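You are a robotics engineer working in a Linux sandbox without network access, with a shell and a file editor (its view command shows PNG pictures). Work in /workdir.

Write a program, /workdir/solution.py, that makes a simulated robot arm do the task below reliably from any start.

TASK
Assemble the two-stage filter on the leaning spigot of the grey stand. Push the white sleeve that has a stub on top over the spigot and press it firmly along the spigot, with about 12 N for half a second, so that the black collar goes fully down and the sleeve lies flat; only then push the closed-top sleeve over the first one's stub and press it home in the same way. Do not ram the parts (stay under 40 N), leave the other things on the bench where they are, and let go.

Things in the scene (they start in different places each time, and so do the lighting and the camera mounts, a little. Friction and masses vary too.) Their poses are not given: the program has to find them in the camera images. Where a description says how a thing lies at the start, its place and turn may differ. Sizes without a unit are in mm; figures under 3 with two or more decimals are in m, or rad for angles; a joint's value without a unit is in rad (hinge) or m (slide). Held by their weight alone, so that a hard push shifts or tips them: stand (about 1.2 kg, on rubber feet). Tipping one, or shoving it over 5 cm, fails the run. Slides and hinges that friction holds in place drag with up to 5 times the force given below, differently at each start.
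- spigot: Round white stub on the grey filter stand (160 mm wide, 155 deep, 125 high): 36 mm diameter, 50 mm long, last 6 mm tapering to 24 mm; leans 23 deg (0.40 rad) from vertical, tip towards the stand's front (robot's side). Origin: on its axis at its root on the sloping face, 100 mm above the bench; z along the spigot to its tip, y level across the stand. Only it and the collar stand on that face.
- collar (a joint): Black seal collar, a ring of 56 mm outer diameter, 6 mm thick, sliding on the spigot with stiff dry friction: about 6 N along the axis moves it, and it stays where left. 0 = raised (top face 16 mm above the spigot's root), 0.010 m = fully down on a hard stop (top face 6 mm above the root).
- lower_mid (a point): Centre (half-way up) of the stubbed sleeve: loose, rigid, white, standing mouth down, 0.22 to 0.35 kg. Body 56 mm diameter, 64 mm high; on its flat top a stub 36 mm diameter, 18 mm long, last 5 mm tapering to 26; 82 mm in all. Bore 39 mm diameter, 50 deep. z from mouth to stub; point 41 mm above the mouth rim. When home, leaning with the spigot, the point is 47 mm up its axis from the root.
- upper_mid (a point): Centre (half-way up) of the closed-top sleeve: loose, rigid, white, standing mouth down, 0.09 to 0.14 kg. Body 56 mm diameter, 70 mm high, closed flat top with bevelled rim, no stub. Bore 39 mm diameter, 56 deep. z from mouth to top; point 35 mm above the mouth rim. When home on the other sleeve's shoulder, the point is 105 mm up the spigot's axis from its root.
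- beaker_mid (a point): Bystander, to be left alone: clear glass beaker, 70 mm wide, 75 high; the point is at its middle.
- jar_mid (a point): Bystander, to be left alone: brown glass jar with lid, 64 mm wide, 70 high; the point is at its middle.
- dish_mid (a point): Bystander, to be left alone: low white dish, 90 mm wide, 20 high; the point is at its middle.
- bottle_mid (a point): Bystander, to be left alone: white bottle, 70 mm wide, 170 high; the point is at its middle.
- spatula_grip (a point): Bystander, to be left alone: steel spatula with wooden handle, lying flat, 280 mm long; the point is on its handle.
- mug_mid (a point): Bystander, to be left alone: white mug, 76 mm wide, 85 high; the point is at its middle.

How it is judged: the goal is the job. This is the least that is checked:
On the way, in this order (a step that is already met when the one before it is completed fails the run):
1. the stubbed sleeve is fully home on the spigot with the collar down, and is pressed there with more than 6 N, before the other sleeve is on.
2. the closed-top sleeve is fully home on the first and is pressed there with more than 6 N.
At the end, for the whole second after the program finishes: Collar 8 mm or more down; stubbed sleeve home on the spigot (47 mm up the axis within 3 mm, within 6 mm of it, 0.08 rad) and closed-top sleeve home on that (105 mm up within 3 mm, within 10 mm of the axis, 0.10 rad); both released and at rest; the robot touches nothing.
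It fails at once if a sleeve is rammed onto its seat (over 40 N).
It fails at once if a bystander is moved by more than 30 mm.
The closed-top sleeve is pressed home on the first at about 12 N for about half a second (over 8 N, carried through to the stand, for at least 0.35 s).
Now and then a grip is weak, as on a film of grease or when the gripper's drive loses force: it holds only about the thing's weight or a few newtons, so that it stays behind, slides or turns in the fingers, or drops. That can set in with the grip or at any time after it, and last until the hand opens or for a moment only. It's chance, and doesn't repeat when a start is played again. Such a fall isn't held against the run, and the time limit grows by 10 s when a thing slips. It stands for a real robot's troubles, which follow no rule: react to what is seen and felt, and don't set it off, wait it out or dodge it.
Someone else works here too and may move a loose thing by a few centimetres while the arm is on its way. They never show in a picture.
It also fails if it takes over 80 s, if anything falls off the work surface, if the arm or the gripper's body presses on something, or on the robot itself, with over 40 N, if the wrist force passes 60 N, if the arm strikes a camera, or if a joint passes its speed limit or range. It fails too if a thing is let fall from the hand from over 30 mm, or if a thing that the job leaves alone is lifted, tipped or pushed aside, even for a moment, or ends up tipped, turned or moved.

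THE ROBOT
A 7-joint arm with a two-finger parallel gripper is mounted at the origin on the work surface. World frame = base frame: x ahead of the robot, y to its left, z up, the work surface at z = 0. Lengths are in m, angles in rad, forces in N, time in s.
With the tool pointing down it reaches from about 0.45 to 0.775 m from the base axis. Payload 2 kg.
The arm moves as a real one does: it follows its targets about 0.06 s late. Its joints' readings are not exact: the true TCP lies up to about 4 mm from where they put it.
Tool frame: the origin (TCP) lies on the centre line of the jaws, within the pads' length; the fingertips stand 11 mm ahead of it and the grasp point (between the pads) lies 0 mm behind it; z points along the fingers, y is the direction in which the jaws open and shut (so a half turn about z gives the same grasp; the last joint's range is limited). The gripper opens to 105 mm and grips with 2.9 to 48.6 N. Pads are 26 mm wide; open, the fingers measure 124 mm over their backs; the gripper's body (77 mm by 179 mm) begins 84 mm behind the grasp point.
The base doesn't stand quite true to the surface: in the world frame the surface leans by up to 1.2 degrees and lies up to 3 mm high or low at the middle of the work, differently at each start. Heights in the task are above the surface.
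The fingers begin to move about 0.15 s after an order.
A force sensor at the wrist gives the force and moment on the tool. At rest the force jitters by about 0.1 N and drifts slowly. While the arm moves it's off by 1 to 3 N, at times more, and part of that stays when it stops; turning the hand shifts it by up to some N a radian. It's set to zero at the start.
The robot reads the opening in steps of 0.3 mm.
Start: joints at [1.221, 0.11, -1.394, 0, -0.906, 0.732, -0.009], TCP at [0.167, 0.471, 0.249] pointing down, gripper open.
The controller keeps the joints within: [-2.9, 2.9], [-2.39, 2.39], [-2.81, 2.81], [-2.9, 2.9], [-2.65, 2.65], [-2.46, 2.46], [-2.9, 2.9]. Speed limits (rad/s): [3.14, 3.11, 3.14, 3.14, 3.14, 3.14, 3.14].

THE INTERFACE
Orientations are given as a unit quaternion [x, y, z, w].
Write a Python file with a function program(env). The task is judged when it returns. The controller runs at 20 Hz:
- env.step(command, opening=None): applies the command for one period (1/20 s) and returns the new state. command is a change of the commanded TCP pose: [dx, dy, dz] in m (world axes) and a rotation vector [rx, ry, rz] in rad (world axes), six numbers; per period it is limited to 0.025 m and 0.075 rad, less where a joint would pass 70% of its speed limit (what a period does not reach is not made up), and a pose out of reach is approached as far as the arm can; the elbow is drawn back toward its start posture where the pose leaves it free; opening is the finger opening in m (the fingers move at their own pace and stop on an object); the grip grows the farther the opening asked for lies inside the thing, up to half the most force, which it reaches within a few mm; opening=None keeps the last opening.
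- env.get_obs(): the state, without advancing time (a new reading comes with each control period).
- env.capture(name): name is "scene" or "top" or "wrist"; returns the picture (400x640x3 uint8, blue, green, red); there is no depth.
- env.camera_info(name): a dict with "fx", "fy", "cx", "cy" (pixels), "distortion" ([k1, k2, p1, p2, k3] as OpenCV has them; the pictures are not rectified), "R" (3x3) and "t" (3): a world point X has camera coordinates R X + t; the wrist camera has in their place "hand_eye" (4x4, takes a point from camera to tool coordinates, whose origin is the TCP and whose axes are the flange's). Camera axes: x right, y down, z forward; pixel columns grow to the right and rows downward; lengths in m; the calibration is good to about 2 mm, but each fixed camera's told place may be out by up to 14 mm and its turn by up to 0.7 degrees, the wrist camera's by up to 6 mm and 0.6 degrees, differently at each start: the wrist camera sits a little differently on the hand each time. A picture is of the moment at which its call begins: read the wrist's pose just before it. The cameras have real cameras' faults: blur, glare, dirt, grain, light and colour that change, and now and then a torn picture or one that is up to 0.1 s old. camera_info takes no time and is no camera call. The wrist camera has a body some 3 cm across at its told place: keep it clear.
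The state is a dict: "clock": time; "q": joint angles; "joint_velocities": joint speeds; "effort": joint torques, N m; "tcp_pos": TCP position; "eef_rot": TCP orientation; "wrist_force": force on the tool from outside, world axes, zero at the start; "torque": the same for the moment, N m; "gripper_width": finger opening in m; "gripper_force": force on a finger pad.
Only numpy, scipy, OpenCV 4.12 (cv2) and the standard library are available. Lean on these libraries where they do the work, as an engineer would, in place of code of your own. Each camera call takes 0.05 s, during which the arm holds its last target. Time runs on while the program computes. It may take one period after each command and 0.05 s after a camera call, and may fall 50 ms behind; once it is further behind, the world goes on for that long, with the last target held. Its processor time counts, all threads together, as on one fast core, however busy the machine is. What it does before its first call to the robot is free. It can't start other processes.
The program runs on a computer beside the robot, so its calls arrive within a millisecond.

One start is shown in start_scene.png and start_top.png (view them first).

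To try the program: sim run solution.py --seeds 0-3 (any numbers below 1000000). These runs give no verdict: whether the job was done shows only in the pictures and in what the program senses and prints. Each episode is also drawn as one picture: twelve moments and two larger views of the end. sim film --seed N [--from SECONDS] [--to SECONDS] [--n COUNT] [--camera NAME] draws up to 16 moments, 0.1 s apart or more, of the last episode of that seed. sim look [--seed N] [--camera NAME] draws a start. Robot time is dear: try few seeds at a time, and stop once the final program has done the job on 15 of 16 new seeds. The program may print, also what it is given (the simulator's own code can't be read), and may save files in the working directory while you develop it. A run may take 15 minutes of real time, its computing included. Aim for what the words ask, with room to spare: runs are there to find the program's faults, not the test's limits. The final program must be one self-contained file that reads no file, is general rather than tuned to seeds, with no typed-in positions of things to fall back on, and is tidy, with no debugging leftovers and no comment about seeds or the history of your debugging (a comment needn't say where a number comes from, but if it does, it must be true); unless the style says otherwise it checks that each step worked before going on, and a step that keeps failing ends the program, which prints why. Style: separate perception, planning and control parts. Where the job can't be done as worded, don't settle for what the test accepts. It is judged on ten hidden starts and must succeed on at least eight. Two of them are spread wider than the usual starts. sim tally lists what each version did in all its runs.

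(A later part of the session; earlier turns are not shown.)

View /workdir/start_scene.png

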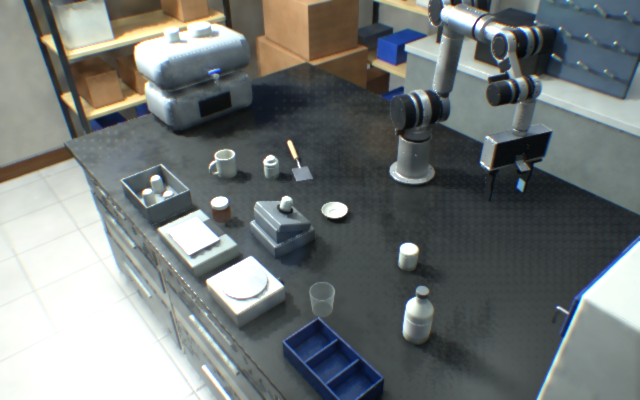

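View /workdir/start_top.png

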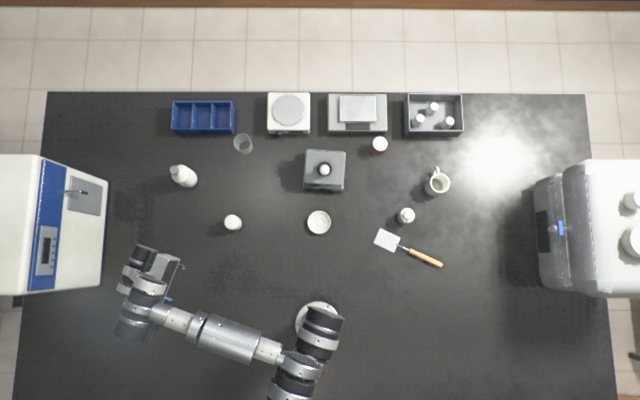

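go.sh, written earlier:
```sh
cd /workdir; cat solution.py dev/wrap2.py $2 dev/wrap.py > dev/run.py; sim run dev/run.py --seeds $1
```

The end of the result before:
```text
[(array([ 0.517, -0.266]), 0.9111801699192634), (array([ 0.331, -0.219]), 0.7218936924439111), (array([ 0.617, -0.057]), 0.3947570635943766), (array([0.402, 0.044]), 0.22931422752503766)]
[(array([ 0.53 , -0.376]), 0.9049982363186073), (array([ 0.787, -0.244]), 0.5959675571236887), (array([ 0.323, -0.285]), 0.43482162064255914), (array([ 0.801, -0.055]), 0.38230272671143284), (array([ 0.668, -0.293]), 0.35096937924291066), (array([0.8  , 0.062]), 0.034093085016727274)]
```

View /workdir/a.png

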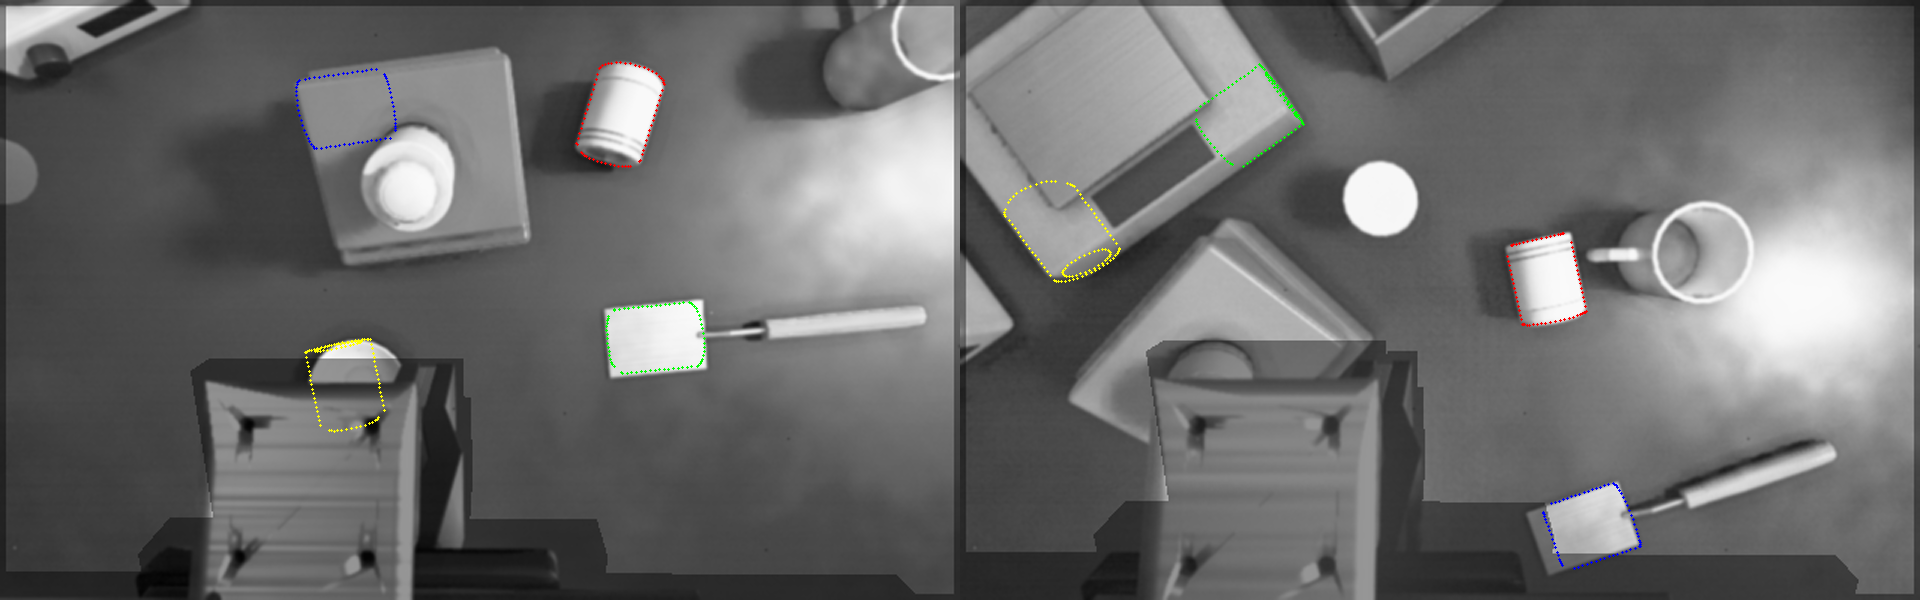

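```bash
cd /workdir; PYTHONPATH=dev python3 - <<'E'
from ed import *
rep('''def find_in_hand''','''def groove_depth(place, view):
    """Darkness of thin rings near a lying sleeve's supposed mouth: the real mouth has two grooves."""
    up = place[:3, :3].T @ UP
    along = np.arange(2.5, 15.5, 0.5)[:, None] * MM * UP
    points = np.array([SLEEVE_RADIUS * turn(angle * UP) @ up + along for angle in np.linspace(-0.6, 0.6, 9)])
    profile = sample(view.grey, view.project(apply(place, points))).mean(0, keepdims=True)
    return float(cv2.morphologyEx(profile, cv2.MORPH_BLACKHAT, np.ones((1, 11), np.uint8)).mean())


def find_in_hand''')
between("    def sight_lying","    def sight_stand",'''    def sight_fallen(self, sleeve):
        """Look straight down on a fallen sleeve, to fix its pose and to tell which end is its mouth."""
        known = self.world.sleeves.pop(sleeve)
        middle = sleeve.middle(known)
        view = self.look_at(middle, bearing(middle))

        def refine(places, spread):
            rough = best(view.search(sleeve, place, grid(24 * MM, 1.5 * MM)) for place in places)
            return fit(sleeve, rough.place, [view], spread)

        if posture(known) == "lying":
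            yaws = bearing(known[:3, 2]) + np.linspace(-0.3, 0.3, 7)
            ends = [refine([lying_pose(sleeve, middle, yaw + flip) for yaw in yaws], LYING_SPREAD)
                    for flip in (0, np.pi)]
            found = max(ends, key=lambda sighting: groove_depth(sighting.place, view))
        else:
            found = refine([known], UPRIGHT_SPREAD)
        if found.score < 0.45:
            raise Setback("it is not where it seemed to be")
        self.world.sleeves[sleeve] = found.place

''')
between('''        if posture(self.world.sleeves[sleeve]) == "lying":
            self.sight_lying''',"        grasp = plan_slanted_grasp","        self.sight_fallen(sleeve)\n")
rep('''            found = find_upright(sleeve, views) + find_lying(sleeve, views, is_free)
            found = best(s for s in found if is_free(s.middle))
''','''            lying = [s for s in find_lying(sleeve, views, is_free)
                     if confirm(sleeve, s.place, self.first_views).score < 0.55 * s.score]  # not there before
            found = best(s for s in find_upright(sleeve, views) + lying if is_free(s.middle))
''')
rep("        self.slip_alarms = Counter()\n","        self.first_views = []\n        self.slip_alarms = Counter()\n")
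rep("        self.world.stand = stand.place\n","        self.world.stand, self.first_views = stand.place, views\n")
rep("those left on the stand\n","those left on the stand\n    free_spots: list = field(default_factory=list)  # where sleeves have stood\n    blocked: list = field(default_factory=list)     # grasps that ran into something\n")
between("def hand_cost","def cheapest",'''def hand_cost(world, tool, sleeve):
    """Penalty for too little room, for awkward reach, and for lining the hand up with the forearm."""
    room = world.room(tool, sleeve)
    reach = np.linalg.norm(apply(tool, -HAND_LENGTH * UP) - SHOULDER)
    outward = tool[:2, 2] @ unit(tool[:2, 3])
    tried = any(np.all(np.abs(difference(tool, other)) < [15 * MM] * 3 + [0.35] * 3) for other in world.blocked)
    return (np.interp(room, [-1e-6, 0, 25 * MM, 55 * MM], [100, 3, 0.6, 0]) + 5 * tried
            + 200 * max(0.28 - reach, reach - 0.78, 0) + 4 * max(outward - 0.45, 0))


''')
between("    for spot in np.array([*near[:2], height])","    return cheapest(world, sleeve, options)\n\n\ndef over",'''    for place in [near, *world.free_spots]:
        spot = np.array([*place[:2], height])
        crowding = max(SLEEVE_RADIUS + 25 * MM - world.clearance(spot[None] * [1, 1, 0], sleeve), 0)
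        for yaw in yaws_near(spot):
            rotation = hand_rotation(yaw, tilt)
            tool = pose(spot - rotation @ grasped, rotation)
            cost = hand_cost(world, tool, sleeve) + 200 * crowding + 3 * gap(spot, near) + 0.15 * abs(yaw - yaw_now)
            if laying:      # it will be gripped again from the other side
                cost += hand_cost(world, pose(spot, hand_rotation(yaw, -tilt)), sleeve)
            options.append((cost, tool))
''')
rep("puts the held sleeve on a free spot near the given point.","puts the held sleeve down at the point near, or on another free spot.")
rep('''            arm.move(start, speed=0.2)
            raise Setback("the fingers touched''','''            self.world.blocked.append(grasp)
            arm.move(start, speed=0.2)
            raise Setback("the fingers touched''')
rep("        return self.take(sleeve, grasp)\n","        world.free_spots.append(grasp[:3, 3])\n        return self.take(sleeve, grasp)\n")
between("    points = np.vstack([HAND_POINTS, load])","        if abs(heading(goal) - heading(start))",'''    points = np.vstack([HAND_POINTS, load])
    rises = np.arange(0.0, 0.25, 0.01)

    def clear_above(end):
        raised = [at_height(end, max(lowest, end[2, 3]) + rise) for rise in rises]
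        return next((p for p in raised if world.clearance(apply(p, points), ignore) > TRAVEL_ROOM), raised[-1])

    ends = clear_above(start), clear_above(goal)
    for height in lowest + rises:
        across = [at_height(end, max(height, end[2, 3])) for end in ends]
''')
rep("        if world.clearance(np.vstack(swept), ignore) > TRAVEL_ROOM:","        if world.clearance(np.vstack(swept), ignore) > 0.8 * TRAVEL_ROOM:")
rep("self.carry(sleeve, held, beside, beside[2, 3])","self.carry(sleeve, held, beside, CARRY_HEIGHT)")
rep("TRAVEL_ROOM = 25 * MM\n","TRAVEL_ROOM = 25 * MM\nCARRY_HEIGHT = 0.15     # of the TCP: a held sleeve clears all the low things, seen or not\n")
rep("shifted(goal, uncertainty * UP), 0.11 + uncertainty)","shifted(goal, uncertainty * UP), CARRY_HEIGHT - 12 * MM + uncertainty)")
rep("uncertainty=12 * MM):","slide=0.0):")
rep('''by touch, let go and back away."""''','''by touch, let go and back away; it may hang lower by slide."""''')
rep("shifted(goal, uncertainty * UP), CARRY_HEIGHT - 12 * MM + uncertainty)","shifted(goal, (12 * MM + slide) * UP), CARRY_HEIGHT + slide)")
rep("uncertainty=40 * MM","slide=28 * MM");rep("uncertainty=30 * MM","slide=18 * MM")
rep("Setback(\"it is not where it seemed to be\")\n        self.world.sleeves[sleeve] = found.place","Setback(\"it is not where it seemed to be\")\n        self.world.sleeves[sleeve] = found.place")
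rep('''        if found.score < 0.45:
            raise Setback("it is not where it seemed''','''        if found.score < 0.45 or (posture(known) == "lying" and groove_depth(found.place, view) < 3):
            raise Setback("it is not where it seemed''')
save()
s=open('/workdir/dev/fault.py').read()
s=s[:s.index("_sl=Job")]+'''_gd=groove_depth
def groove_depth(p,v):
    r=_gd(p,v);print('      groove %.1f'%r,p[:2,2].round(2));return r
'''
open('/workdir/dev/fault.py','w').write(s)
E
(echo "WHICH=1;DELAY=0.7"; cat dev/fault.py) > dev/f1.py; (echo "WHICH=0;DELAY=0.9"; cat dev/fault.py) > dev/f0.py;  sh dev/go.sh 15,16 dev/f1.py; sh dev/go.sh 17,18 dev/f0.py
```

```text
seed 15: ran (72.77 s, 2.47 s of it while the program computed)
  peaks (forces smoothed over 0.04 s; joint_speed as a share of its limit): {'wrist_N': 12.45, 'joint_speed': 0.71}
  printed:
    data/r_25362772708.pkl
            fit stand 0.91 [605.2 134.1 103.9] d [-2.7 -5.3  3.9 17.9 -9.6 19.3] [ 1.2 -5.  -1.1]
     10.0 s  stand at [0.605 0.134 0.104], turned -0.28 rad
          relief 0.150
          relief 0.000
     10.0 s  stubbed sleeve at [0.37  0.297]
     10.0 s  closed-top sleeve at [ 0.437 -0.169]
          ends 0.82
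          ends 0.72
     21.7 s  stubbed sleeve slid on to 19.3 mm
     28.8 s  stubbed sleeve pressed home: 8.4 mm of travel, 13 N at the stop, held at 12.6 N, -0.4 mm from the expected height
          ends 0.89
    INJECTED DROP 34.1167 [ 0.4567 -0.1104  0.1905]
     34.9 s  closed-top sleeve: it fell out of the fingers
          lying [(array([0.541, 0.004]), 0.95), (array([ 0.398, -0.286]), 0.58)]
     35.9 s  closed-top sleeve found lying at [0.541 0.004]
          groove 20.2 [0.8  0.59]
          groove 7.9 [-0.81 -0.59]
          groove 20.2 [0.8  0.59]
          ends 0.97
     46.4 s  closed-top sleeve is lying now
          groove 18.5 [ 0.41 -0.91]
          groove 3.9 [-0.41  0.91]
          groove 18.5 [ 0.41 -0.91]
          ends 0.47
     57.6 s  closed-top sleeve is standing now
          ends 0.90
          ends 0.81
     66.5 s  closed-top sleeve slid on to 71.4 mm
     71.5 s  closed-top sleeve pressed home: 0.1 mm of travel, 12 N at the stop, held at 11.0 N, -0.7 mm from the expected height
     71.5 s  both sleeves are home and released
seed 16: ran (40.16 s, 2.71 s of it while the program computed)
  peaks (forces smoothed over 0.04 s; joint_speed as a share of its limit): {'wrist_N': 14.09, 'joint_speed': 0.67}; upsets: ['lower_stage was moved 20 mm at 12.4 s']
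  printed:
    data/r_25362661866.pkl
            fit stand 0.93 [513.4 109.  105.1] d [  2.   -1.3   5.1  -6.5 -10.3   3.1] [-2.7 -1.9 -1.3]
     10.1 s  stand at [0.513 0.109 0.105], turned -0.10 rad
          relief 0.006
          relief 0.142
     10.1 s  closed-top sleeve at [0.498 0.287]
     10.1 s  stubbed sleeve at [ 0.371 -0.207]
          ends 0.68
          ends 0.61
     22.4 s  stubbed sleeve slid on to 18.5 mm
     29.2 s  stubbed sleeve pressed home: 7.4 mm of travel, 14 N at the stop, held at 13.9 N, +0.2 mm from the expected height
          ends 0.83
    INJECTED DROP 35.2167 [0.4979 0.2856 0.2342]
     36.0 s  closed-top sleeve: it fell out of the fingers
            fit closed-top sleeve 0.53 [453.8  32.9  27.2] d [  1.3   1.9  -0.8  -0.4  -8.6 -80.8] 
          lying [(array([0.607, 0.354]), 0.95), (array([0.487, 0.032]), 0.57)]
     37.2 s  closed-top sleeve found lying at [0.607 0.354]
          groove 5.7 [-0.85 -0.53]
          groove 19.9 [0.84 0.54]
          groove 19.9 [0.84 0.54]
     38.7 s  stopped: there is no room for the hand at the closed-top sleeve
seed 15 drawn, picture: /workdir/pics/film_29_15.png
seed 16 drawn, picture: /workdir/pics/film_29_16.png
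2 run
seed 17: ran (52.37 s, 2.47 s of it while the program computed)
  peaks (forces smoothed over 0.04 s; joint_speed as a share of its limit): {'wrist_N': 15.03, 'joint_speed': 0.62}
  printed:
    data/r_25478093763.pkl
            fit stand 0.83 [ 538.7 -108.6  101.2] d [ -5.2   1.9   1.2  12.7 -12.1  10.2] [3.6 0.3 3.4]
      9.6 s  stand at [ 0.539 -0.109  0.101], turned -0.09 rad
          relief 0.135
          relief 0.023
      9.6 s  stubbed sleeve at [0.372 0.217]
      9.6 s  closed-top sleeve at [ 0.514 -0.259]
          ends 0.81
    INJECTED DROP 17.175 [0.4078 0.0858 0.1835]
     17.9 s  stubbed sleeve: it fell out of the fingers
            fit stubbed sleeve 0.35 [ 453.9 -146.    28. ] d [-0.7 -1.1  0.  -1.2  4.3 41.8] 
          lying [(array([ 0.415, -0.158]), 0.35)]
          bore False
     18.9 s  stubbed sleeve found standing at [0.438 0.066]
          ends 0.75
          ends 0.70
     28.5 s  stubbed sleeve slid on to 16.4 mm
     35.0 s  stubbed sleeve pressed home: 9.3 mm of travel, 15 N at the stop, held at 14.9 N, +2.5 mm from the expected height
          ends 0.96
          ends 0.71
     46.6 s  closed-top sleeve slid on to 69.1 mm
     51.1 s  closed-top sleeve pressed home: 0.1 mm of travel, 12 N at the stop, held at 11.4 N, +1.8 mm from the expected height
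     51.1 s  both sleeves are home and released
seed 18: stopped at 80.00 s: out of time (80.0 s, 4.32 s of it while the program computed)
  peaks (forces smoothed over 0.04 s; joint_speed as a share of its limit): {'wrist_N': 14.71, 'joint_speed': 0.64}; upsets: ['lower_stage was moved 35 mm at 12.3 s']
  printed:
    data/r_25478072572.pkl
            fit stand 0.88 [564.9 -31.  106.2] d [  2.    0.3   6.2 -16.8 -22.6  35.8] [-4.5  0.2 -3.4]
      9.8 s  stand at [ 0.565 -0.031  0.106], turned -0.26 rad
          relief 0.106
          relief 0.019
      9.8 s  stubbed sleeve at [0.577 0.207]
      9.8 s  closed-top sleeve at [ 0.361 -0.415]
          ends 0.70
    INJECTED DROP 17.3833 [0.5518 0.1235 0.2033]
     18.1 s  stubbed sleeve: it fell out of the fingers
            fit stubbed sleeve 0.67 [351.2 170.6  28.4] d [  2.2   3.6   0.4  -1.5  -2.5 -58.9] 
            fit stubbed sleeve 0.73 [437.8 504.6  28. ] d [  -0.6    5.7   -0.     0.4   -1.9 -120.4] 
          lying [(array([0.477, 0.51 ]), 0.64), (array([0.385, 0.148]), 0.2)]
            fit stubbed sleeve 0.36 [772.6 170.4  27.8] d [ -0.8   2.   -0.2   0.1  -0.6 -62.4] 
            fit stubbed sleeve 0.79 [348.9 167.5  28.3] d [  1.9   3.5   0.3  -4.8  -7.7 -75.3] 
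            fit stubbed sleeve 0.34 [ 577.1 -102.8   28. ] d [ -1.4   0.7   0.    1.6   0.  101.1] 
            fit stubbed sleeve 0.46 [ 757.3 -104.5   27.9] d [ 0.3  1.5 -0.1 -0.  -0.9 -3.6] 
            fit stubbed sleeve 0.37 [448.5 512.4  28.4] d [   1.     1.4    0.4   -0.2   -2.9 -127.3] 
            fit stubbed sleeve 0.47 [818.3 155.6  27.9] d [  0.8  -4.4  -0.1  -2.   -1.  -85.2] 
            fit stubbed sleeve 0.31 [773.7 150.9  27.9] d [ 0.3 -1.2 -0.1 -0.2 -0.8 33.1] 
            fit stubbed sleeve 0.44 [780.2 225.5  28.4] d [   2.7    1.5    0.4    0.2    0.3 -125.1] 
            fit stubbed sleeve 0.49 [ 334.  -259.6   28.1] d [   4.4   -1.2    0.1   -9.7    3.2 -110.6] 
          lying [(array([0.386, 0.151]), 0.73), (array([ 0.326, -0.287]), 0.6), (array([ 0.803, -0.1  ]), 0.35), (array([0.808, 0.184]), 0.28), (array([0.488, 0.501]), 0.27), (array([ 0.578, -0.143]), 0.08)]
     23.8 s  stubbed sleeve found lying at [0.386 0.151]
          groove 21.8 [ 0.83 -0.56]
          groove 4.4 [-0.82  0.57]
          groove 21.8 [ 0.83 -0.56]
            fit stubbed sleeve 0.07 [355.1 169.2  54.4] d [-0.2 -0.8  0.3  0.2  0.3  0.2] 
          ends -0.20
            fit stubbed sleeve 0.07 [355.  169.3  54.4] d [-0.2 -0.8  0.3  0.2  0.3  0.3] 
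          ends -0.21
     34.3 s  stubbed sleeve: it slipped as it was lifted
            fit stubbed sleeve 0.85 [351.9 169.6  33. ] d [  1.9   5.1   5.   -0.4  -0.5 -81.3] 
          lying [(array([0.386, 0.146]), 0.85)]
     37.1 s  stubbed sleeve found lying at [0.386 0.146]
          groove 21.7 [ 0.83 -0.56]
          groove 4.2 [-0.82  0.57]
          groove 21.7 [ 0.83 -0.56]
            fit stubbed sleeve 0.08 [355.6 169.   54.4] d [ 0.  -0.9  0.3  0.2  0.2  0.2] 
          ends -0.21
            fit stubbed sleeve 0.07 [355.3 169.1  54.4] d [-0.1 -0.8  0.3  0.2  0.2 -0.3] 
          ends -0.19
     46.0 s  stubbed sleeve: it slipped as it was lifted
            fit stubbed sleeve 0.86 [352.  169.5  33. ] d [  2.    5.    5.   -0.3  -0.5 -82.6] 
            fit stubbed sleeve 0.29 [652.9 -82.6  28.4] d [ -0.6  -4.    0.4  -0.4   0.3 -18.6] 
          lying [(array([0.386, 0.146]), 0.86), (array([ 0.676, -0.044]), 0.14)]
     48.8 s  stubbed sleeve found lying at [0.386 0.146]
          groove 21.5 [ 0.82 -0.57]
          groove 4.3 [-0.82  0.57]
          groove 21.5 [ 0.82 -0.57]
            fit stubbed sleeve 0.08 [355.7 168.9  54.4] d [ 0.1 -1.   0.3  0.2  0.3 -0.1] 
          ends -0.20
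            fit stubbed sleeve 0.08 [355.6 168.9  54.4] d [ 0.1 -1.   0.3  0.2  0.3 -0. ] 
          ends -0.20
     60.3 s  stubbed sleeve is standing now
          ends 0.50
          ends 0.75
     71.7 s  stubbed sleeve slid on to 22.8 mm
     79.1 s  stubbed sleeve pressed home: 9.2 mm of travel, 15 N at the stop, held at 14.8 N, -0.4 mm from the expected height
seed 17 drawn, picture: /workdir/pics/film_31_17.png
seed 18 drawn, picture: /workdir/pics/film_31_18.png
2 run
```

```bash
cd /workdir; cat > dev/t7.py <<'E'
from lib import *
out=[]
for f,ts in (('data/r_25478072572.pkl',(19.5,25.5,30,37.1)),('data/r_25362661866.pkl',(37.2,38.7))):
    D,cam,sh,st=load(f)
    for t in ts:
        s=min(sh,key=lambda s:abs(s[2]['clock']-t));v=mk(cam,s);print(s[2]['clock'],v.tool[:3,3],v.tool[:3,2],s[2]['q']);out.append(s[3])
tile(out,3)
E
export OMP_NUM_THREADS=1 OPENBLAS_NUM_THREADS=1; python3 dev/t7.py;python3 dev/tr.py data/r_25478072572.pkl 25.5 35 6 | cut -c1-150
```

View /workdir/a.png

```text
19.0333 [0.443 0.132 0.319] [ 0.2    0.014 -0.98 ] [ 0.325 -0.172 -1.527 -0.05  -0.946  0.644  0.236]
26.6833 [0.326 0.146 0.178] [ 0.097  0.039 -0.995] [ 0.411 -0.35  -1.963 -0.003 -0.968  0.456  0.039]
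31.8583 [0.387 0.149 0.055] [-0.466  0.319 -0.825] [ 0.026  0.462 -1.552  0.338 -0.891  0.739 -2.584]
37.1083 [0.317 0.207 0.322] [ 0.192  0.066 -0.979] [ 0.633 -0.388 -1.672 -0.061 -1.053  0.609  0.298]
37.2167 [0.387 0.316 0.32 ] [ 0.173  0.094 -0.98 ] [ 0.709 -0.073 -1.44  -0.041 -0.911  0.67   0.218]
38.7083 [0.546 0.341 0.177] [ 0.087  0.049 -0.995] [ 0.554  0.427 -1.202 -0.004 -0.732  0.68   0.024]
25.53 cmd [ 0.00  0.00  0.00] pos [ 0.00  0.00  0.00] F [-1.22  0.91  1.53] M [-0.02  0.18 -0.08] w 0.5 g 0.0
25.83 cmd [ 19.29  97.81  63.91] pos [ 19.65  99.17  64.30] F [-2.48  1.22 -0.31] M [-0.01  0.13 -0.09] w 0.5 g 0.0
26.13 cmd [  38.56  195.02  127.85] pos [  39.34  197.78  126.26] F [-1.51  0.57 -0.60] M [-0.00  0.10 -0.06] w 0.5 g 0.0
26.43 cmd [  50.56  228.42  172.05] pos [  56.06  248.67  182.52] F [-1.27  0.61  1.65] M [-0.03  0.07 -0.05] w 0.5 g 0.0
26.86 cmd [  50.60  228.41  172.51] pos [  56.22  247.03  186.51] F [-1.08  1.06  0.12] M [-0.00  0.08 -0.04] w 0.5 g 0.0
27.16 cmd [  43.82  226.85  175.76] pos [  52.68  246.03  190.42] F [-1.01  0.69  0.31] M [ 0.05  0.09 -0.03] w 27.7 g 0.0
27.46 cmd [  33.56  224.49  180.67] pos [  44.96  242.43  197.91] F [-0.47  1.00 -0.33] M [ 0.15  0.07 -0.04] w 78.1 g 0.0
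27.76 cmd [  23.30  222.14  185.58] pos [  35.37  240.19  203.17] F [-0.54 -0.05 -1.12] M [ 0.21 -0.03 -0.05] w 81.9 g 0.0
28.06 cmd [  13.03  219.78  190.49] pos [  25.20  238.02  208.26] F [ 0.46 -0.51 -0.25] M [ 0.25 -0.08 -0.07] w 81.9 g 0.0
28.36 cmd [   2.77  217.42  195.40] pos [  13.05  235.44  213.91] F [ 0.34 -0.23 -0.40] M [ 0.29 -0.14 -0.07] w 81.9 g 0.0
28.66 cmd [ -7.49 215.06 200.32] pos [   1.20  233.25  218.31] F [ 0.62 -0.56 -0.29] M [ 0.28 -0.23 -0.06] w 81.9 g 0.0
28.96 cmd [-16.56 212.81 208.60] pos [ -9.36 231.00 224.02] F [ 0.34 -1.75 -1.13] M [ 0.24 -0.30 -0.06] w 81.9 g 0.0
29.26 cmd [ -6.65 212.78 258.90] pos [ -0.47 230.93 271.56] F [ 1.39 -1.49  0.97] M [ 0.30 -0.38 -0.06] w 81.9 g 0.0
29.56 cmd [ -6.42 212.82 259.70] pos [   1.69  231.61  275.92] F [ 0.28 -1.44 -0.60] M [ 0.23 -0.33 -0.05] w 81.9 g 0.0
29.86 cmd [   1.22  216.13  275.38] pos [   2.94  233.78  284.43] F [ 0.71 -1.57 -1.23] M [ 0.22 -0.32 -0.05] w 81.9 g 0.0
30.16 cmd [  12.80  221.15  299.11] pos [  17.54  238.54  310.26] F [ 0.03 -1.80 -0.00] M [ 0.23 -0.33 -0.04] w 81.9 g 0.0
30.46 cmd [  23.26  225.69  320.57] pos [  29.47  242.43  333.69] F [ 1.08 -1.89 -0.08] M [ 0.25 -0.33 -0.08] w 81.9 g 0.0
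30.76 cmd [  24.37  226.16  322.84] pos [  31.62  244.81  338.39] F [ 0.46 -1.51 -0.63] M [ 0.22 -0.34 -0.07] w 81.9 g 0.0
31.06 cmd [  24.37  226.16  322.84] pos [  31.35  245.06  338.50] F [ 0.36 -1.72 -0.59] M [ 0.21 -0.34 -0.06] w 71.3 g 0.0
31.36 cmd [  23.56  226.13  319.50] pos [  31.37  245.11  338.50] F [ 0.26 -1.83  1.02] M [ 0.33 -0.54 -0.05] w 56.4 g 24.3
31.66 cmd [  20.13  226.01  305.35] pos [  26.42  245.21  321.57] F [ 0.15 -1.61  1.22] M [ 0.38 -0.57 -0.07] w 56.4 g 24.3
32.06 cmd [  20.22  226.01  305.73] pos [  26.79  245.26  320.44] F [ 1.00 -1.60  1.95] M [ 0.41 -0.57 -0.10] w 56.4 g 24.3
32.36 cmd [  22.48  226.09  315.07] pos [  27.59  245.27  324.68] F [ 0.77 -1.37  1.16] M [ 0.41 -0.56 -0.13] w 56.4 g 24.3
32.66 cmd [  24.35  226.16  322.77] pos [  30.67  245.20  337.02] F [ 1.18 -1.63  2.26] M [ 0.42 -0.57 -0.13] w 56.4 g 24.3
32.96 cmd [  24.37  226.16  322.84] pos [  30.98  245.21  337.84] F [ 0.80 -1.43  1.74] M [ 0.41 -0.57 -0.10] w 56.4 g 24.3
33.26 cmd [  24.37  226.16  322.84] pos [  30.93  245.58  337.77] F [ 0.30 -1.44 -0.65] M [ 0.24 -0.34 -0.05] w 79.6 g 0.0
33.56 cmd [  22.16  225.21  318.31] pos [  30.92  245.57  337.76] F [ 0.17 -1.01 -0.65] M [ 0.21 -0.33 -0.03] w 81.9 g 0.0
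33.86 cmd [   1.37  216.19  275.67] pos [  11.73  238.71  299.31] F [-0.58 -1.74 -0.89] M [ 0.20 -0.32 -0.04] w 81.9 g 0.0
34.16 cmd [ -6.49 212.79 259.56] pos [ -1.10 231.78 274.13] F [ 0.30 -1.52 -0.67] M [ 0.24 -0.31 -0.05] w 81.9 g 0.0
34.46 cmd [ -9.06 212.69 248.97] pos [   0.81  231.65  271.69] F [ 0.09 -1.81  0.94] M [ 0.28 -0.38 -0.07] w 81.9 g 0.0
34.76 cmd [-26.62 214.30 166.90] pos [-19.08 229.62 192.21] F [ 0.01 -1.73 -2.59] M [ 0.18 -0.30 -0.04] w 37.3 g 0.0
```

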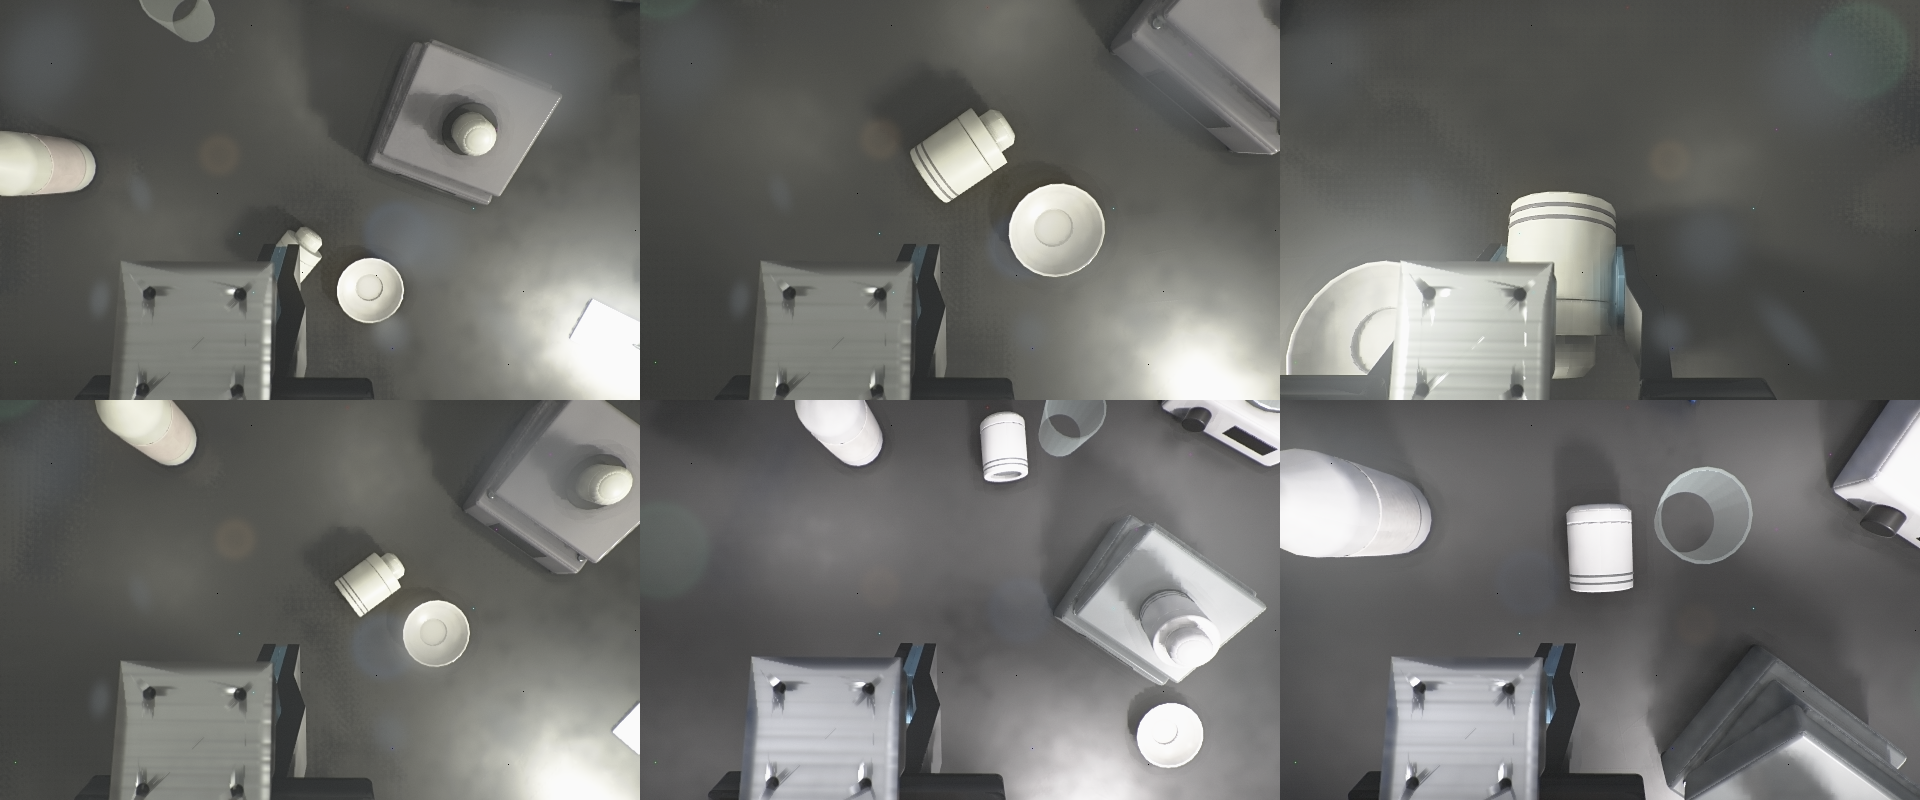

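```bash
cd /workdir; PYTHONPATH=dev python3 - <<'E'
from ed import *
between("        world.free_spots.append(grasp[:3, 3])","    def carry",'''        world.free_spots.append(grasp[:3, 3])
        held = self.take(sleeve, grasp)
        arm.move(shifted(arm.target, 18 * MM * UP), speed=0.12)
        held = self.check_hold(sleeve, held)[0]
        if held is None:
            arm.move(grasp, speed=0.04, stop=arm.pushed(5.0))
            arm.grip(OPEN)
            arm.move(hover, speed=0.2)
            raise Setback("it slipped as it was lifted")
        return held

    def take(self, sleeve, grasp):
        """Close in from the present pose and grip; returns the sleeve's pose in the tool frame."""
        arm, start = self.arm, self.arm.target
        if not arm.move(grasp, speed=0.09, stop=arm.pushed(7.0)):
            self.world.blocked.append(grasp)
            arm.move(start, speed=0.2)
            raise Setback("the fingers touched something on the way in")
        arm.grip(SQUEEZE)
        if not arm.has_sleeve:
            arm.grip(OPEN)
            arm.move(start, speed=0.2)
            raise Setback("the fingers did not close on it")
        held = inverse(arm.tool) @ self.world.sleeves[sleeve]
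        centred = apply(held, GRASP_HEIGHT * UP) * [1, 0, 1]    # the jaws centre it and square it up
        return pose(centred, turn([0, np.arctan2(held[0, 2], held[2, 2]), 0])) @ pose(-GRASP_HEIGHT * UP)

''')
rep('''            for tilt in tilts:
                tool = pose(point, hand_rotation(yaw, side * tilt))
                cost = hand_cost(world, tool, sleeve) + (abs(tilt - 0.78) if tilt > 0 else 3.0)
                options.append((cost + 0.1 * abs(yaw), tool))
''','''            for tilt, offset in product(tilts, (0.0, -8 * MM, 8 * MM)):
                tool = pose(point, hand_rotation(yaw, side * tilt)) @ pose([0, offset, 0])
                cost = hand_cost(world, tool, sleeve) + (abs(tilt - 0.78) if tilt > 0 else 3.0)
                options.append((cost + 0.1 * abs(yaw) + 120 * abs(offset), tool))
''')
rep("from dataclasses import dataclass, field\n","from dataclasses import dataclass, field\nfrom itertools import product\n")
rep("hand_rotation(bearing(below), 0.2), 0.5, (380, 170))","hand_rotation(bearing(below), 0.2), 0.6, (370, 130))")
rep('''        try:
            self.set_down(sleeve, self.take(sleeve, grasp), grasp[:3, 3])
''','''        try:
            self.set_down(sleeve, self.take(sleeve, grasp), grasp[:3, 3], slide=4 * MM)
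''')
save()
E
sed -n '/^class Job/,$p' solution.py; sh dev/go.sh 16 dev/f1.py; sh dev/go.sh 18 dev/f0.py
```

```text
class Job:
    def __init__(self, env):
        self.env = env
        self.arm = Arm(env)
        self.camera = Camera(env.camera_info("wrist"))
        self.world = World()
        self.first_views = []
        self.slip_alarms = Counter()

    def say(self, message):
        print(f"{self.arm.clock:5.1f} s  {message}")

    def run(self):
        self.survey()
        for stage in STAGES:
            for _ in range(ATTEMPTS):
                try:
                    self.assemble(stage)
                    break
                except Setback as setback:
                    self.say(f"{stage.sleeve.name}: {setback}")
            else:
                raise Failure(f"the {stage.sleeve.name} is not home after {ATTEMPTS} attempts")
        self.say("both sleeves are home and released")

    def assemble(self, stage):
        sleeve = stage.sleeve
        if sleeve not in self.world.seated:
            if sleeve not in self.world.sleeves:
                self.find_again(sleeve)
            turns = 0
            while posture(self.world.sleeves[sleeve]) != "standing":
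                turns += 1
                if turns > 3:
                    raise Failure(f"the {sleeve.name} cannot be stood up")
                self.turn_over(sleeve)
                self.say(f"{sleeve.name} is {posture(self.world.sleeves[sleeve])} now")
            self.put_on(stage, self.pick(sleeve))
        self.press(stage)

    # ---- looking -------------------------------------------------------------------------------

    def look(self):
        self.arm.read(self.env.get_obs())
        return View(self.camera, self.env.capture("wrist"), self.arm.tool, self.arm.width)

    def go(self, tool, opening, lowest=0.2, ignore=None):
        self.arm.move(*route(self.world, self.arm.target, tool, lowest, ignore=ignore), opening=opening)

    def look_from(self, tool, opening=SHUT):
        self.go(tool, opening)
        return self.look()

    def look_at(self, point, yaw, opening=SHUT, distance=0.32, tilt=0.1):
        """Look at a point from the given distance, or from further off if things are in the way."""
        for extra in np.arange(0.0, 0.2, 0.02):
            tool = viewpoint(self.camera, point, hand_rotation(yaw, tilt), distance + extra, (320, 150))
            if self.world.room(tool) > TRAVEL_ROOM:
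                break
        return self.look_from(tool, opening)

    def survey(self):
        """Find the stand, the sleeves and the bystanders, and calibrate the camera's mount."""
        for _ in range(3):
            views = [self.look_from(tool) for tool in survey_poses()]
            stand = find_stand(BARE_STAND, views)
            if stand is None or stand.score < FAINT:
                continue
            close = [self.look_from(tool) for tool in calibration_poses(self.camera, stand.place)]
            stand = find_stand(BARE_STAND, close[1:2], around(stand.place[:3, 3], 0.12)) or stand
            stand = fit(BARE_STAND, stand.place, close, [8 * MM] * 3 + [0.012, 0.012, 0.1],
                        (10, 7, 5, 3, 2, 2), calibrate=True)
            if stand.score > 0.5:
                break
            self.camera.mount = self.camera.told_mount
        else:
            raise Failure("the stand cannot be found")
        self.world.stand, self.first_views = stand.place, views
        self.say(f"stand at {stand.place[:3, 3].round(3)}, turned {heading(stand.place):.2f} rad")
        self.sort_out(views, close)

    def sort_out(self, views, close):
        """Tell the two sleeves from the bystanders and from each other."""
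        world = self.world
        others = [s for shape in BYSTANDERS for s in find_upright(shape, views, 3)[:2]
                  if s.score > 0.45 and gap(s.middle, world.stand[:3, 3]) > 0.1]
        sleeves = [s for s in find_upright(CLOSED, views) if s.score > 0.45
                   and all(s.score > other.score or gap(s.middle, other.middle) > 30 * MM for other in others)][:2]
        world.bystanders = [s for s in others if all(gap(s.middle, t.middle) > 50 * MM for t in sleeves)]
        reliefs = [top_relief(s.place, views + close) for s in sleeves]
        if len(sleeves) == 2 and max(reliefs) < 2 * min(reliefs):
            reliefs = [top_relief(s.place, [self.look_at(s.middle, bearing(s.middle), tilt=0.5)]) for s in sleeves]
        divide = np.mean(reliefs) if len(sleeves) == 2 else STUB_RELIEF
        for sighting, relief in zip(sleeves, reliefs):
            shape = STUBBED if relief > divide else CLOSED
            world.sleeves[shape] = sighting.place
            self.say(f"{shape.name} at {sighting.place[:2, 3].round(3)}")

    def find_again(self, sleeve):
        """Search the bench, first below the hand, for a sleeve that is not where it was."""
        world = self.world

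        def is_free(point):
            return world.clearance(np.array([[*point[:2], 0.01]]), sleeve) > 10 * MM

        below = self.arm.tool[:3, 3] * [1, 1, 0]
        first = viewpoint(self.camera, below, hand_rotation(bearing(below), 0.2), 0.6, (370, 130))
        for tools in ([first], survey_poses()):
            views = [self.look_from(tool) for tool in tools]
            lying = [s for s in find_lying(sleeve, views, is_free)
                     if confirm(sleeve, s.place, self.first_views).score < 0.55 * s.score]  # not there before
            found = best(s for s in find_upright(sleeve, views) + lying if is_free(s.middle))
            if found is not None and found.score > SURE:
                place = found.place
                if posture(place) == "standing" and shows_bore(sleeve, place, views):
                    place = mouth_up_pose(sleeve, found.middle)
                world.sleeves[sleeve] = place
                self.say(f"{sleeve.name} found {posture(place)} at {found.middle[:2].round(3)}")
                return
        raise Setback("it is nowhere to be seen")

    def sight_upright(self, sleeve, view):
        """Update the standing sleeve's pose from a close view; returns how far it has moved."""
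        known = pose(self.world.sleeves.pop(sleeve)[:3, 3])
        found = view.search(sleeve, known, grid(8 * MM, 1 * MM))
        if found.score < SURE:
            rough = view.search(sleeve, known, grid(70 * MM, 2 * MM))
            found = view.search(sleeve, rough.place, grid(8 * MM, 1 * MM))
        found = fit(sleeve, found.place, [view], UPRIGHT_SPREAD)
        if found.score < 0.45:
            raise Setback("it is not where it was")
        self.world.sleeves[sleeve] = pose(found.place[:3, 3])
        return gap(found.place[:3, 3], known[:3, 3])

    def sight_fallen(self, sleeve):
        """Look straight down on a fallen sleeve, to fix its pose and to tell which end is its mouth."""
        known = self.world.sleeves.pop(sleeve)
        middle = sleeve.middle(known)
        view = self.look_at(middle, bearing(middle))

        def refine(places, spread):
            rough = best(view.search(sleeve, place, grid(24 * MM, 1.5 * MM)) for place in places)
            return fit(sleeve, rough.place, [view], spread)

        if posture(known) == "lying":
            yaws = bearing(known[:3, 2]) + np.linspace(-0.3, 0.3, 7)
            ends = [refine([lying_pose(sleeve, middle, yaw + flip) for yaw in yaws], LYING_SPREAD)
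                    for flip in (0, np.pi)]
            found = max(ends, key=lambda sighting: groove_depth(sighting.place, view))
        else:
            found = refine([known], UPRIGHT_SPREAD)
        if found.score < 0.45 or (posture(known) == "lying" and groove_depth(found.place, view) < 3):
            raise Setback("it is not where it seemed to be")
        self.world.sleeves[sleeve] = found.place

    def sight_stand(self, stage, view):
        """Update the stand's pose from a view close to where the sleeve goes on."""
        stand = self.world.stand
        found = view.search(stage.stand, stand, grid(3 * MM, 1 * MM))
        spread = [2 * MM, 2 * MM, 1 * MM, 0.003, 0.003, 0.01]
        if found.score < 0.45:
            moved = find_stand(stage.stand, [view], around(stand[:3, 3], 0.12))
            if moved is not None and moved.score > found.score + 0.1:
                yaw = heading(moved.place) - heading(stand)
                stand = pose([*moved.place[:2, 3], stand[2, 3]], turn(yaw * UP) @ stand[:3, :3])
                spread = [6 * MM, 6 * MM, 1 * MM, 0.003, 0.003, 0.1]
        found = fit(stage.stand, stand, [view], spread)
        if found.score > FAINT:
            self.world.stand = found.place
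        return found.score > FAINT

    def check_hold(self, sleeve, expected):
        """The held sleeve's pose in the tool frame (None if it has slipped), and the view used.

        If alarms keep coming, poor light is likelier than a slip, and touch has to decide.
        """
        for _ in range(2):
            view = self.look()
            held = find_in_hand(sleeve, view, expected) if self.arm.has_sleeve else None
            if held is not None or not self.arm.has_sleeve:
                return held, view
        self.slip_alarms[sleeve] += 1
        return (expected if self.slip_alarms[sleeve] > 2 else None), view

    # ---- handling ------------------------------------------------------------------------------

    def pick(self, sleeve):
        """Lift the standing sleeve just off the bench; returns its pose in the tool frame."""
        arm, world = self.arm, self.world
        grasp = plan_upright_grasp(world, sleeve)
        if gap(grasp[:3, 3], arm.target[:3, 3]) > 0.1:
            self.sight_upright(sleeve, self.look_at(grasp[:3, 3], heading(grasp), OPEN, distance=0.34, tilt=0.0))
        for _ in range(3):
            grasp = plan_upright_grasp(world, sleeve)
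            hover = at_height(grasp, sleeve.height + FINGERTIP + 18 * MM)
            self.go(hover, OPEN, hover[2, 3], ignore=sleeve)
            if self.sight_upright(sleeve, self.look()) < 6 * MM:
                break
        grasp = pose(apply(world.sleeves[sleeve], GRASP_HEIGHT * UP), grasp[:3, :3])
        world.free_spots.append(grasp[:3, 3])
        held = self.take(sleeve, grasp)
        arm.move(shifted(arm.target, 18 * MM * UP), speed=0.12)
        held = self.check_hold(sleeve, held)[0]
        if held is None:
            arm.move(grasp, speed=0.04, stop=arm.pushed(5.0))
            arm.grip(OPEN)
            arm.move(hover, speed=0.2)
            raise Setback("it slipped as it was lifted")
        return held

    def take(self, sleeve, grasp):
        """Close in from the present pose and grip; returns the sleeve's pose in the tool frame."""
        arm, start = self.arm, self.arm.target
        if not arm.move(grasp, speed=0.09, stop=arm.pushed(7.0)):
            self.world.blocked.append(grasp)
            arm.move(start, speed=0.2)
            raise Setback("the fingers touched something on the way in")
        arm.grip(SQUEEZE)
        if not arm.has_sleeve:
            arm.grip(OPEN)
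            arm.move(start, speed=0.2)
            raise Setback("the fingers did not close on it")
        held = inverse(arm.tool) @ self.world.sleeves[sleeve]
        centred = apply(held, GRASP_HEIGHT * UP) * [1, 0, 1]    # the jaws centre it and square it up
        return pose(centred, turn([0, np.arctan2(held[0, 2], held[2, 2]), 0])) @ pose(-GRASP_HEIGHT * UP)

    def carry(self, sleeve, held, goal, lowest):
        arm = self.arm
        corners = route(self.world, arm.target, goal, lowest, apply(held, sleeve.hull[::4]), ignore=sleeve)
        if not arm.move(*corners, speed=0.3, stop=lambda: not arm.has_sleeve):
            self.world.sleeves.pop(sleeve, None)
            arm.wait(10)
            raise Setback("it fell out of the fingers")

    def set_down(self, sleeve, held, near, slide=0.0):
        """Put the held sleeve on the bench by touch, let go and back away; it may hang lower by slide."""
        arm = self.arm
        goal = plan_set_down(self.world, sleeve, held, near, heading(arm.target))
        self.carry(sleeve, held, shifted(goal, (12 * MM + slide) * UP), CARRY_HEIGHT + slide)
        arm.tare()
        arm.feel(UP, lambda: arm.tool[2, 3] - goal[2, 3], -10 * MM, lambda _: 18 * MM)
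        self.world.sleeves[sleeve] = goal @ held
        arm.grip(OPEN)
        arm.move(shifted(arm.target, 50 * MM * UP - 30 * MM * arm.target[:3, 2]), speed=0.25)

    def turn_over(self, sleeve):
        """Give a fallen sleeve a quarter turn: from mouth up to lying, or from lying to standing."""
        self.sight_fallen(sleeve)
        grasp = plan_slanted_grasp(self.world, sleeve)
        back = shifted(grasp, 40 * MM * UP - 35 * MM * grasp[:3, 2])
        self.go(back, OPEN, 0.16)
        try:
            self.set_down(sleeve, self.take(sleeve, grasp), grasp[:3, 3], slide=4 * MM)
        except Setback:
            self.world.sleeves.pop(sleeve, None)
            raise

    def put_on(self, stage, held):
        """Carry the sleeve to the stand, slide it on and leave it with the fingers clear above it."""
        arm, world, sleeve = self.arm, self.world, stage.sleeve
        origin = world.sleeves.pop(sleeve)[:3, 3]
        beside = over_spigot(world.stand, held, stage.tip + 24 * MM, forward=45 * MM)
        self.carry(sleeve, held, beside, CARRY_HEIGHT)
        seen, view = self.check_hold(sleeve, held)
        if seen is None:
            self.set_down(sleeve, held, origin, slide=28 * MM)
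            raise Setback("it slipped on the way")
        held = seen
        view.cover(apply(view.tool @ held, sleeve.hull))
        if not self.sight_stand(stage, view):
            self.set_down(sleeve, held, origin)
            self.sight_stand(stage, self.look_at(world.stand[:3, 3], heading(world.stand), distance=0.42, tilt=LEAN))
            raise Setback("the stand was not where it had been")
        stand, axis = world.stand, world.stand[:3, 2]

        def mouth():
            return (inverse(stand) @ arm.tool @ held)[2, 3]

        arm.move(over_spigot(stand, held, stage.tip + 24 * MM), over_spigot(stand, held, stage.tip + 14 * MM),
                 speed=0.2)
        arm.tare()
        if not arm.slide_on(axis, mouth, stage):
            arm.move(over_spigot(stand, held, stage.tip + 30 * MM), speed=0.1)
            self.set_down(sleeve, held, origin, slide=18 * MM)
            raise Setback("it jammed on the end of its pin")
        self.say(f"{sleeve.name} slid on to {mouth() / MM:.1f} mm")
        top = max(mouth(), stage.seat) + sleeve.height
        arm.wait(6, OPEN)
        arm.move(pose(apply(stand, (top + FINGERTIP + 14 * MM) * UP), stand[:3, :3] @ hand_rotation(0.0)), speed=0.2)
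        world.seated.add(sleeve)

    def press(self, stage):
        """Press the seated sleeve home with the closed fingertips, check its height and back away."""
        arm, stand, sleeve = self.arm, self.world.stand, stage.sleeve
        axis, top = stand[:3, 2], stage.seat + sleeve.height

        def fingertips():
            return (inverse(stand) @ arm.tool)[2, 3] - FINGERTIP

        def excess():
            return fingertips() - stage.home - sleeve.height

        def above(height):
            return pose(apply(stand, (top + FINGERTIP + height) * UP), stand[:3, :3] @ hand_rotation(0.0))

        if np.linalg.norm(difference(above(14 * MM), arm.target)[:3]) > 10 * MM:
            arm.move(above(14 * MM), speed=0.08, stop=arm.pushed(9.0))
        arm.grip(SHUT)
        arm.tare()
        if not arm.feel(axis, fingertips, stage.home + sleeve.height - 7 * MM,
                        lambda height: 16 * MM if height > top + 4 * MM else 6 * MM):
            self.world.seated.discard(sleeve)
            arm.move(above(30 * MM), speed=0.2)
            raise Setback("it is not on its pin")
        start = excess()
        if stage.seat > stage.home and start < 16 * MM:
            arm.drive_home(axis, excess)
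        needed = max(arm.force @ axis, PRESS_FORCE)
        held = arm.hold_press(axis)
        force, end = arm.force @ axis, excess()
        arm.move(above(35 * MM), speed=0.2)
        collar_moved = start - end > 5 * MM
        if not held or abs(end) > (6 if collar_moved else 4) * MM:
            raise Setback(f"it did not go home: {end / MM:+.1f} mm from there under {force:.0f} N")
        self.world.stand = shifted(stand, end * axis)
        self.say(f"{sleeve.name} pressed home: {(start - end) / MM:.1f} mm of travel, {needed:.0f} N at the stop, "
                 f"held at {force:.1f} N, {end / MM:+.1f} mm from the expected height")


def program(env):
    job = Job(env)
    try:
        job.run()
    except (Failure, Setback) as reason:
        job.say(f"stopped: {reason}")
seed 16: ran (77.68 s, 2.68 s of it while the program computed)
  peaks (forces smoothed over 0.04 s; joint_speed as a share of its limit): {'wrist_N': 14.29, 'joint_speed': 0.67}; upsets: ['lower_stage was moved 20 mm at 12.3 s']
  printed:
    data/r_25623374813.pkl
            fit stand 0.92 [513.4 109.  105.1] d [  1.5  -0.3   5.1  -6.9 -10.1   2.6] [-2.6 -1.8 -1.3]
     10.1 s  stand at [0.513 0.109 0.105], turned -0.10 rad
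          relief 0.010
          relief 0.051
     10.1 s  closed-top sleeve at [0.498 0.287]
     10.1 s  stubbed sleeve at [ 0.371 -0.208]
          ends 0.66
          ends 0.62
     22.3 s  stubbed sleeve slid on to 18.5 mm
     29.1 s  stubbed sleeve pressed home: 7.4 mm of travel, 14 N at the stop, held at 14.4 N, +0.2 mm from the expected height
            fit closed-top sleeve 0.47 [497.3 284.5  21.7] d [  0.1   1.6   2.1   6.2 -13.1   0. ] 
          ends 0.69
    INJECTED DROP 35.225 [0.4975 0.2809 0.2438]
     36.0 s  closed-top sleeve: it fell out of the fingers
            fit closed-top sleeve 0.97 [641.8 331.6  28.2] d [-1.2  3.1  0.2  0.  -1.3 85.7] 
            fit closed-top sleeve 0.61 [779.8  30.2  27.9] d [ 0.9  3.  -0.1  1.  -0.2 35.4] 
          lying [(array([0.607, 0.329]), 0.97), (array([ 0.28 , -0.171]), 0.75), (array([0.788, 0.064]), 0.22)]
     37.3 s  closed-top sleeve found lying at [0.607 0.329]
          groove 4.7 [-1.   -0.09]
          groove 18.5 [1.   0.09]
          groove 18.5 [1.   0.09]
     46.9 s  closed-top sleeve is lying now
          groove 20.9 [0.05 1.  ]
          groove 7.3 [-0.05 -1.  ]
          groove 20.9 [0.05 1.  ]
     60.4 s  closed-top sleeve is standing now
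            fit closed-top sleeve 0.37 [494.2 280.2  19.6] d [ -0.2   0.3   1.5   0.1 -13.1  -0. ] 
          ends 0.39
          ends 0.63
     71.6 s  closed-top sleeve slid on to 65.6 mm
     76.4 s  closed-top sleeve pressed home: 0.1 mm of travel, 12 N at the stop, held at 11.1 N, -0.1 mm from the expected height
     76.4 s  both sleeves are home and released
seed 16 drawn, picture: /workdir/pics/film_32_16.png
1 run
seed 18: stopped at 100.01 s: out of time (100.01 s, 1.57 s of it while the program computed)
  peaks (forces smoothed over 0.04 s; joint_speed as a share of its limit): {'wrist_N': 15.17, 'joint_speed': 0.64}; upsets: ['lower_stage was moved 35 mm at 11.6 s']
  printed:
    data/r_25732013909.pkl
            fit stand 0.88 [564.9 -31.  106.3] d [  1.9   0.3   6.3 -17.  -22.4  35.7] [-4.5  0.3 -3.4]
      9.8 s  stand at [ 0.565 -0.031  0.106], turned -0.26 rad
          relief 0.106
          relief 0.019
      9.8 s  stubbed sleeve at [0.577 0.207]
      9.8 s  closed-top sleeve at [ 0.361 -0.415]
            fit stubbed sleeve 0.87 [605.6 219.3  14. ] d [ 2.8  0.2  6.1  0.4 -0.8 -0. ] 
          ends 0.70
    INJECTED DROP 16.6583 [0.5521 0.1224 0.2033]
     17.4 s  stubbed sleeve: it fell out of the fingers
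            fit stubbed sleeve 0.39 [446.7 504.9  28.1] d [  0.7   1.9   0.1  -0.   -1.6 -71.8] 
          lying [(array([0.392, 0.163]), 0.81), (array([ 0.322, -0.284]), 0.7), (array([0.486, 0.502]), 0.44)]
     18.6 s  stubbed sleeve found lying at [0.392 0.163]
          groove 22.5 [ 0.71 -0.71]
          groove 4.5 [-0.71  0.71]
          groove 22.5 [ 0.71 -0.71]
     29.2 s  stubbed sleeve is standing now
          ends 0.78
          ends 0.70
     38.7 s  stubbed sleeve slid on to 22.8 mm
     50.6 s  stubbed sleeve: it did not go home: -0.4 mm from there under 9 N
     56.3 s  stubbed sleeve pressed home: 0.1 mm of travel, 14 N at the stop, held at 14.0 N, -0.4 mm from the expected height
            fit closed-top sleeve 0.37 [ 366.5 -413.6   19.9] d [-0.  -0.4  2.2 -7.4 -3.4  0. ] 
          ends 0.38
            fit closed-top sleeve 0.37 [479.9  -3.6 191.6] d [-0.8  1.2 -1.6 -1.8  1.9 -1. ] 
          ends -0.01
            fit closed-top sleeve 0.37 [480.   -3.6 191.2] d [-0.8  1.3 -1.5 -1.5  1.8 -0.9] 
          ends -0.01
     69.4 s  closed-top sleeve: it slipped on the way
            fit closed-top sleeve 0.38 [ 361.9 -412.    19.7] d [-0.2 -0.   1.3 -5.5 -1.6 -0. ] 
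          ends 0.26
            fit closed-top sleeve 0.35 [ 361.7 -412.1   19.4] d [-0.3 -0.1  1.1 -5.1 -0.8 -0. ] 
          ends 0.25
     74.7 s  closed-top sleeve: it slipped as it was lifted
            fit closed-top sleeve 0.28 [ 364.7 -412.3   20.2] d [ 1.4 -0.4  1.  -1.5 -1.4  0. ] 
          ends 0.21
            fit closed-top sleeve 0.28 [ 364.8 -412.2   20.4] d [ 1.5 -0.4  1.1  0.2 -2.4 -0. ] 
          ends 0.20
            fit closed-top sleeve 0.35 [480.5  -5.2 190.2] d [-0.1  0.3 -1.4  4.8  1.2  1.9] 
          ends 0.11
            fit closed-top sleeve 0.36 [480.5  -5.3 190. ] d [-0.1  0.3 -1.4  3.8  1.3  1.5] 
          ends 0.09
     90.8 s  closed-top sleeve: it jammed on the end of its pin
            fit closed-top sleeve 0.35 [ 360.2 -410.5   19.6] d [-0.5  0.   1.1 -6.1 -0.6 -0. ] 
          ends 0.24
            fit closed-top sleeve 0.33 [ 360.3 -410.5   19.7] d [-0.4 -0.   1.2 -6.2 -0.9 -0. ] 
          ends 0.25
          ends 0.42
seed 18 drawn, picture: /workdir/pics/film_33_18.png
1 run
```

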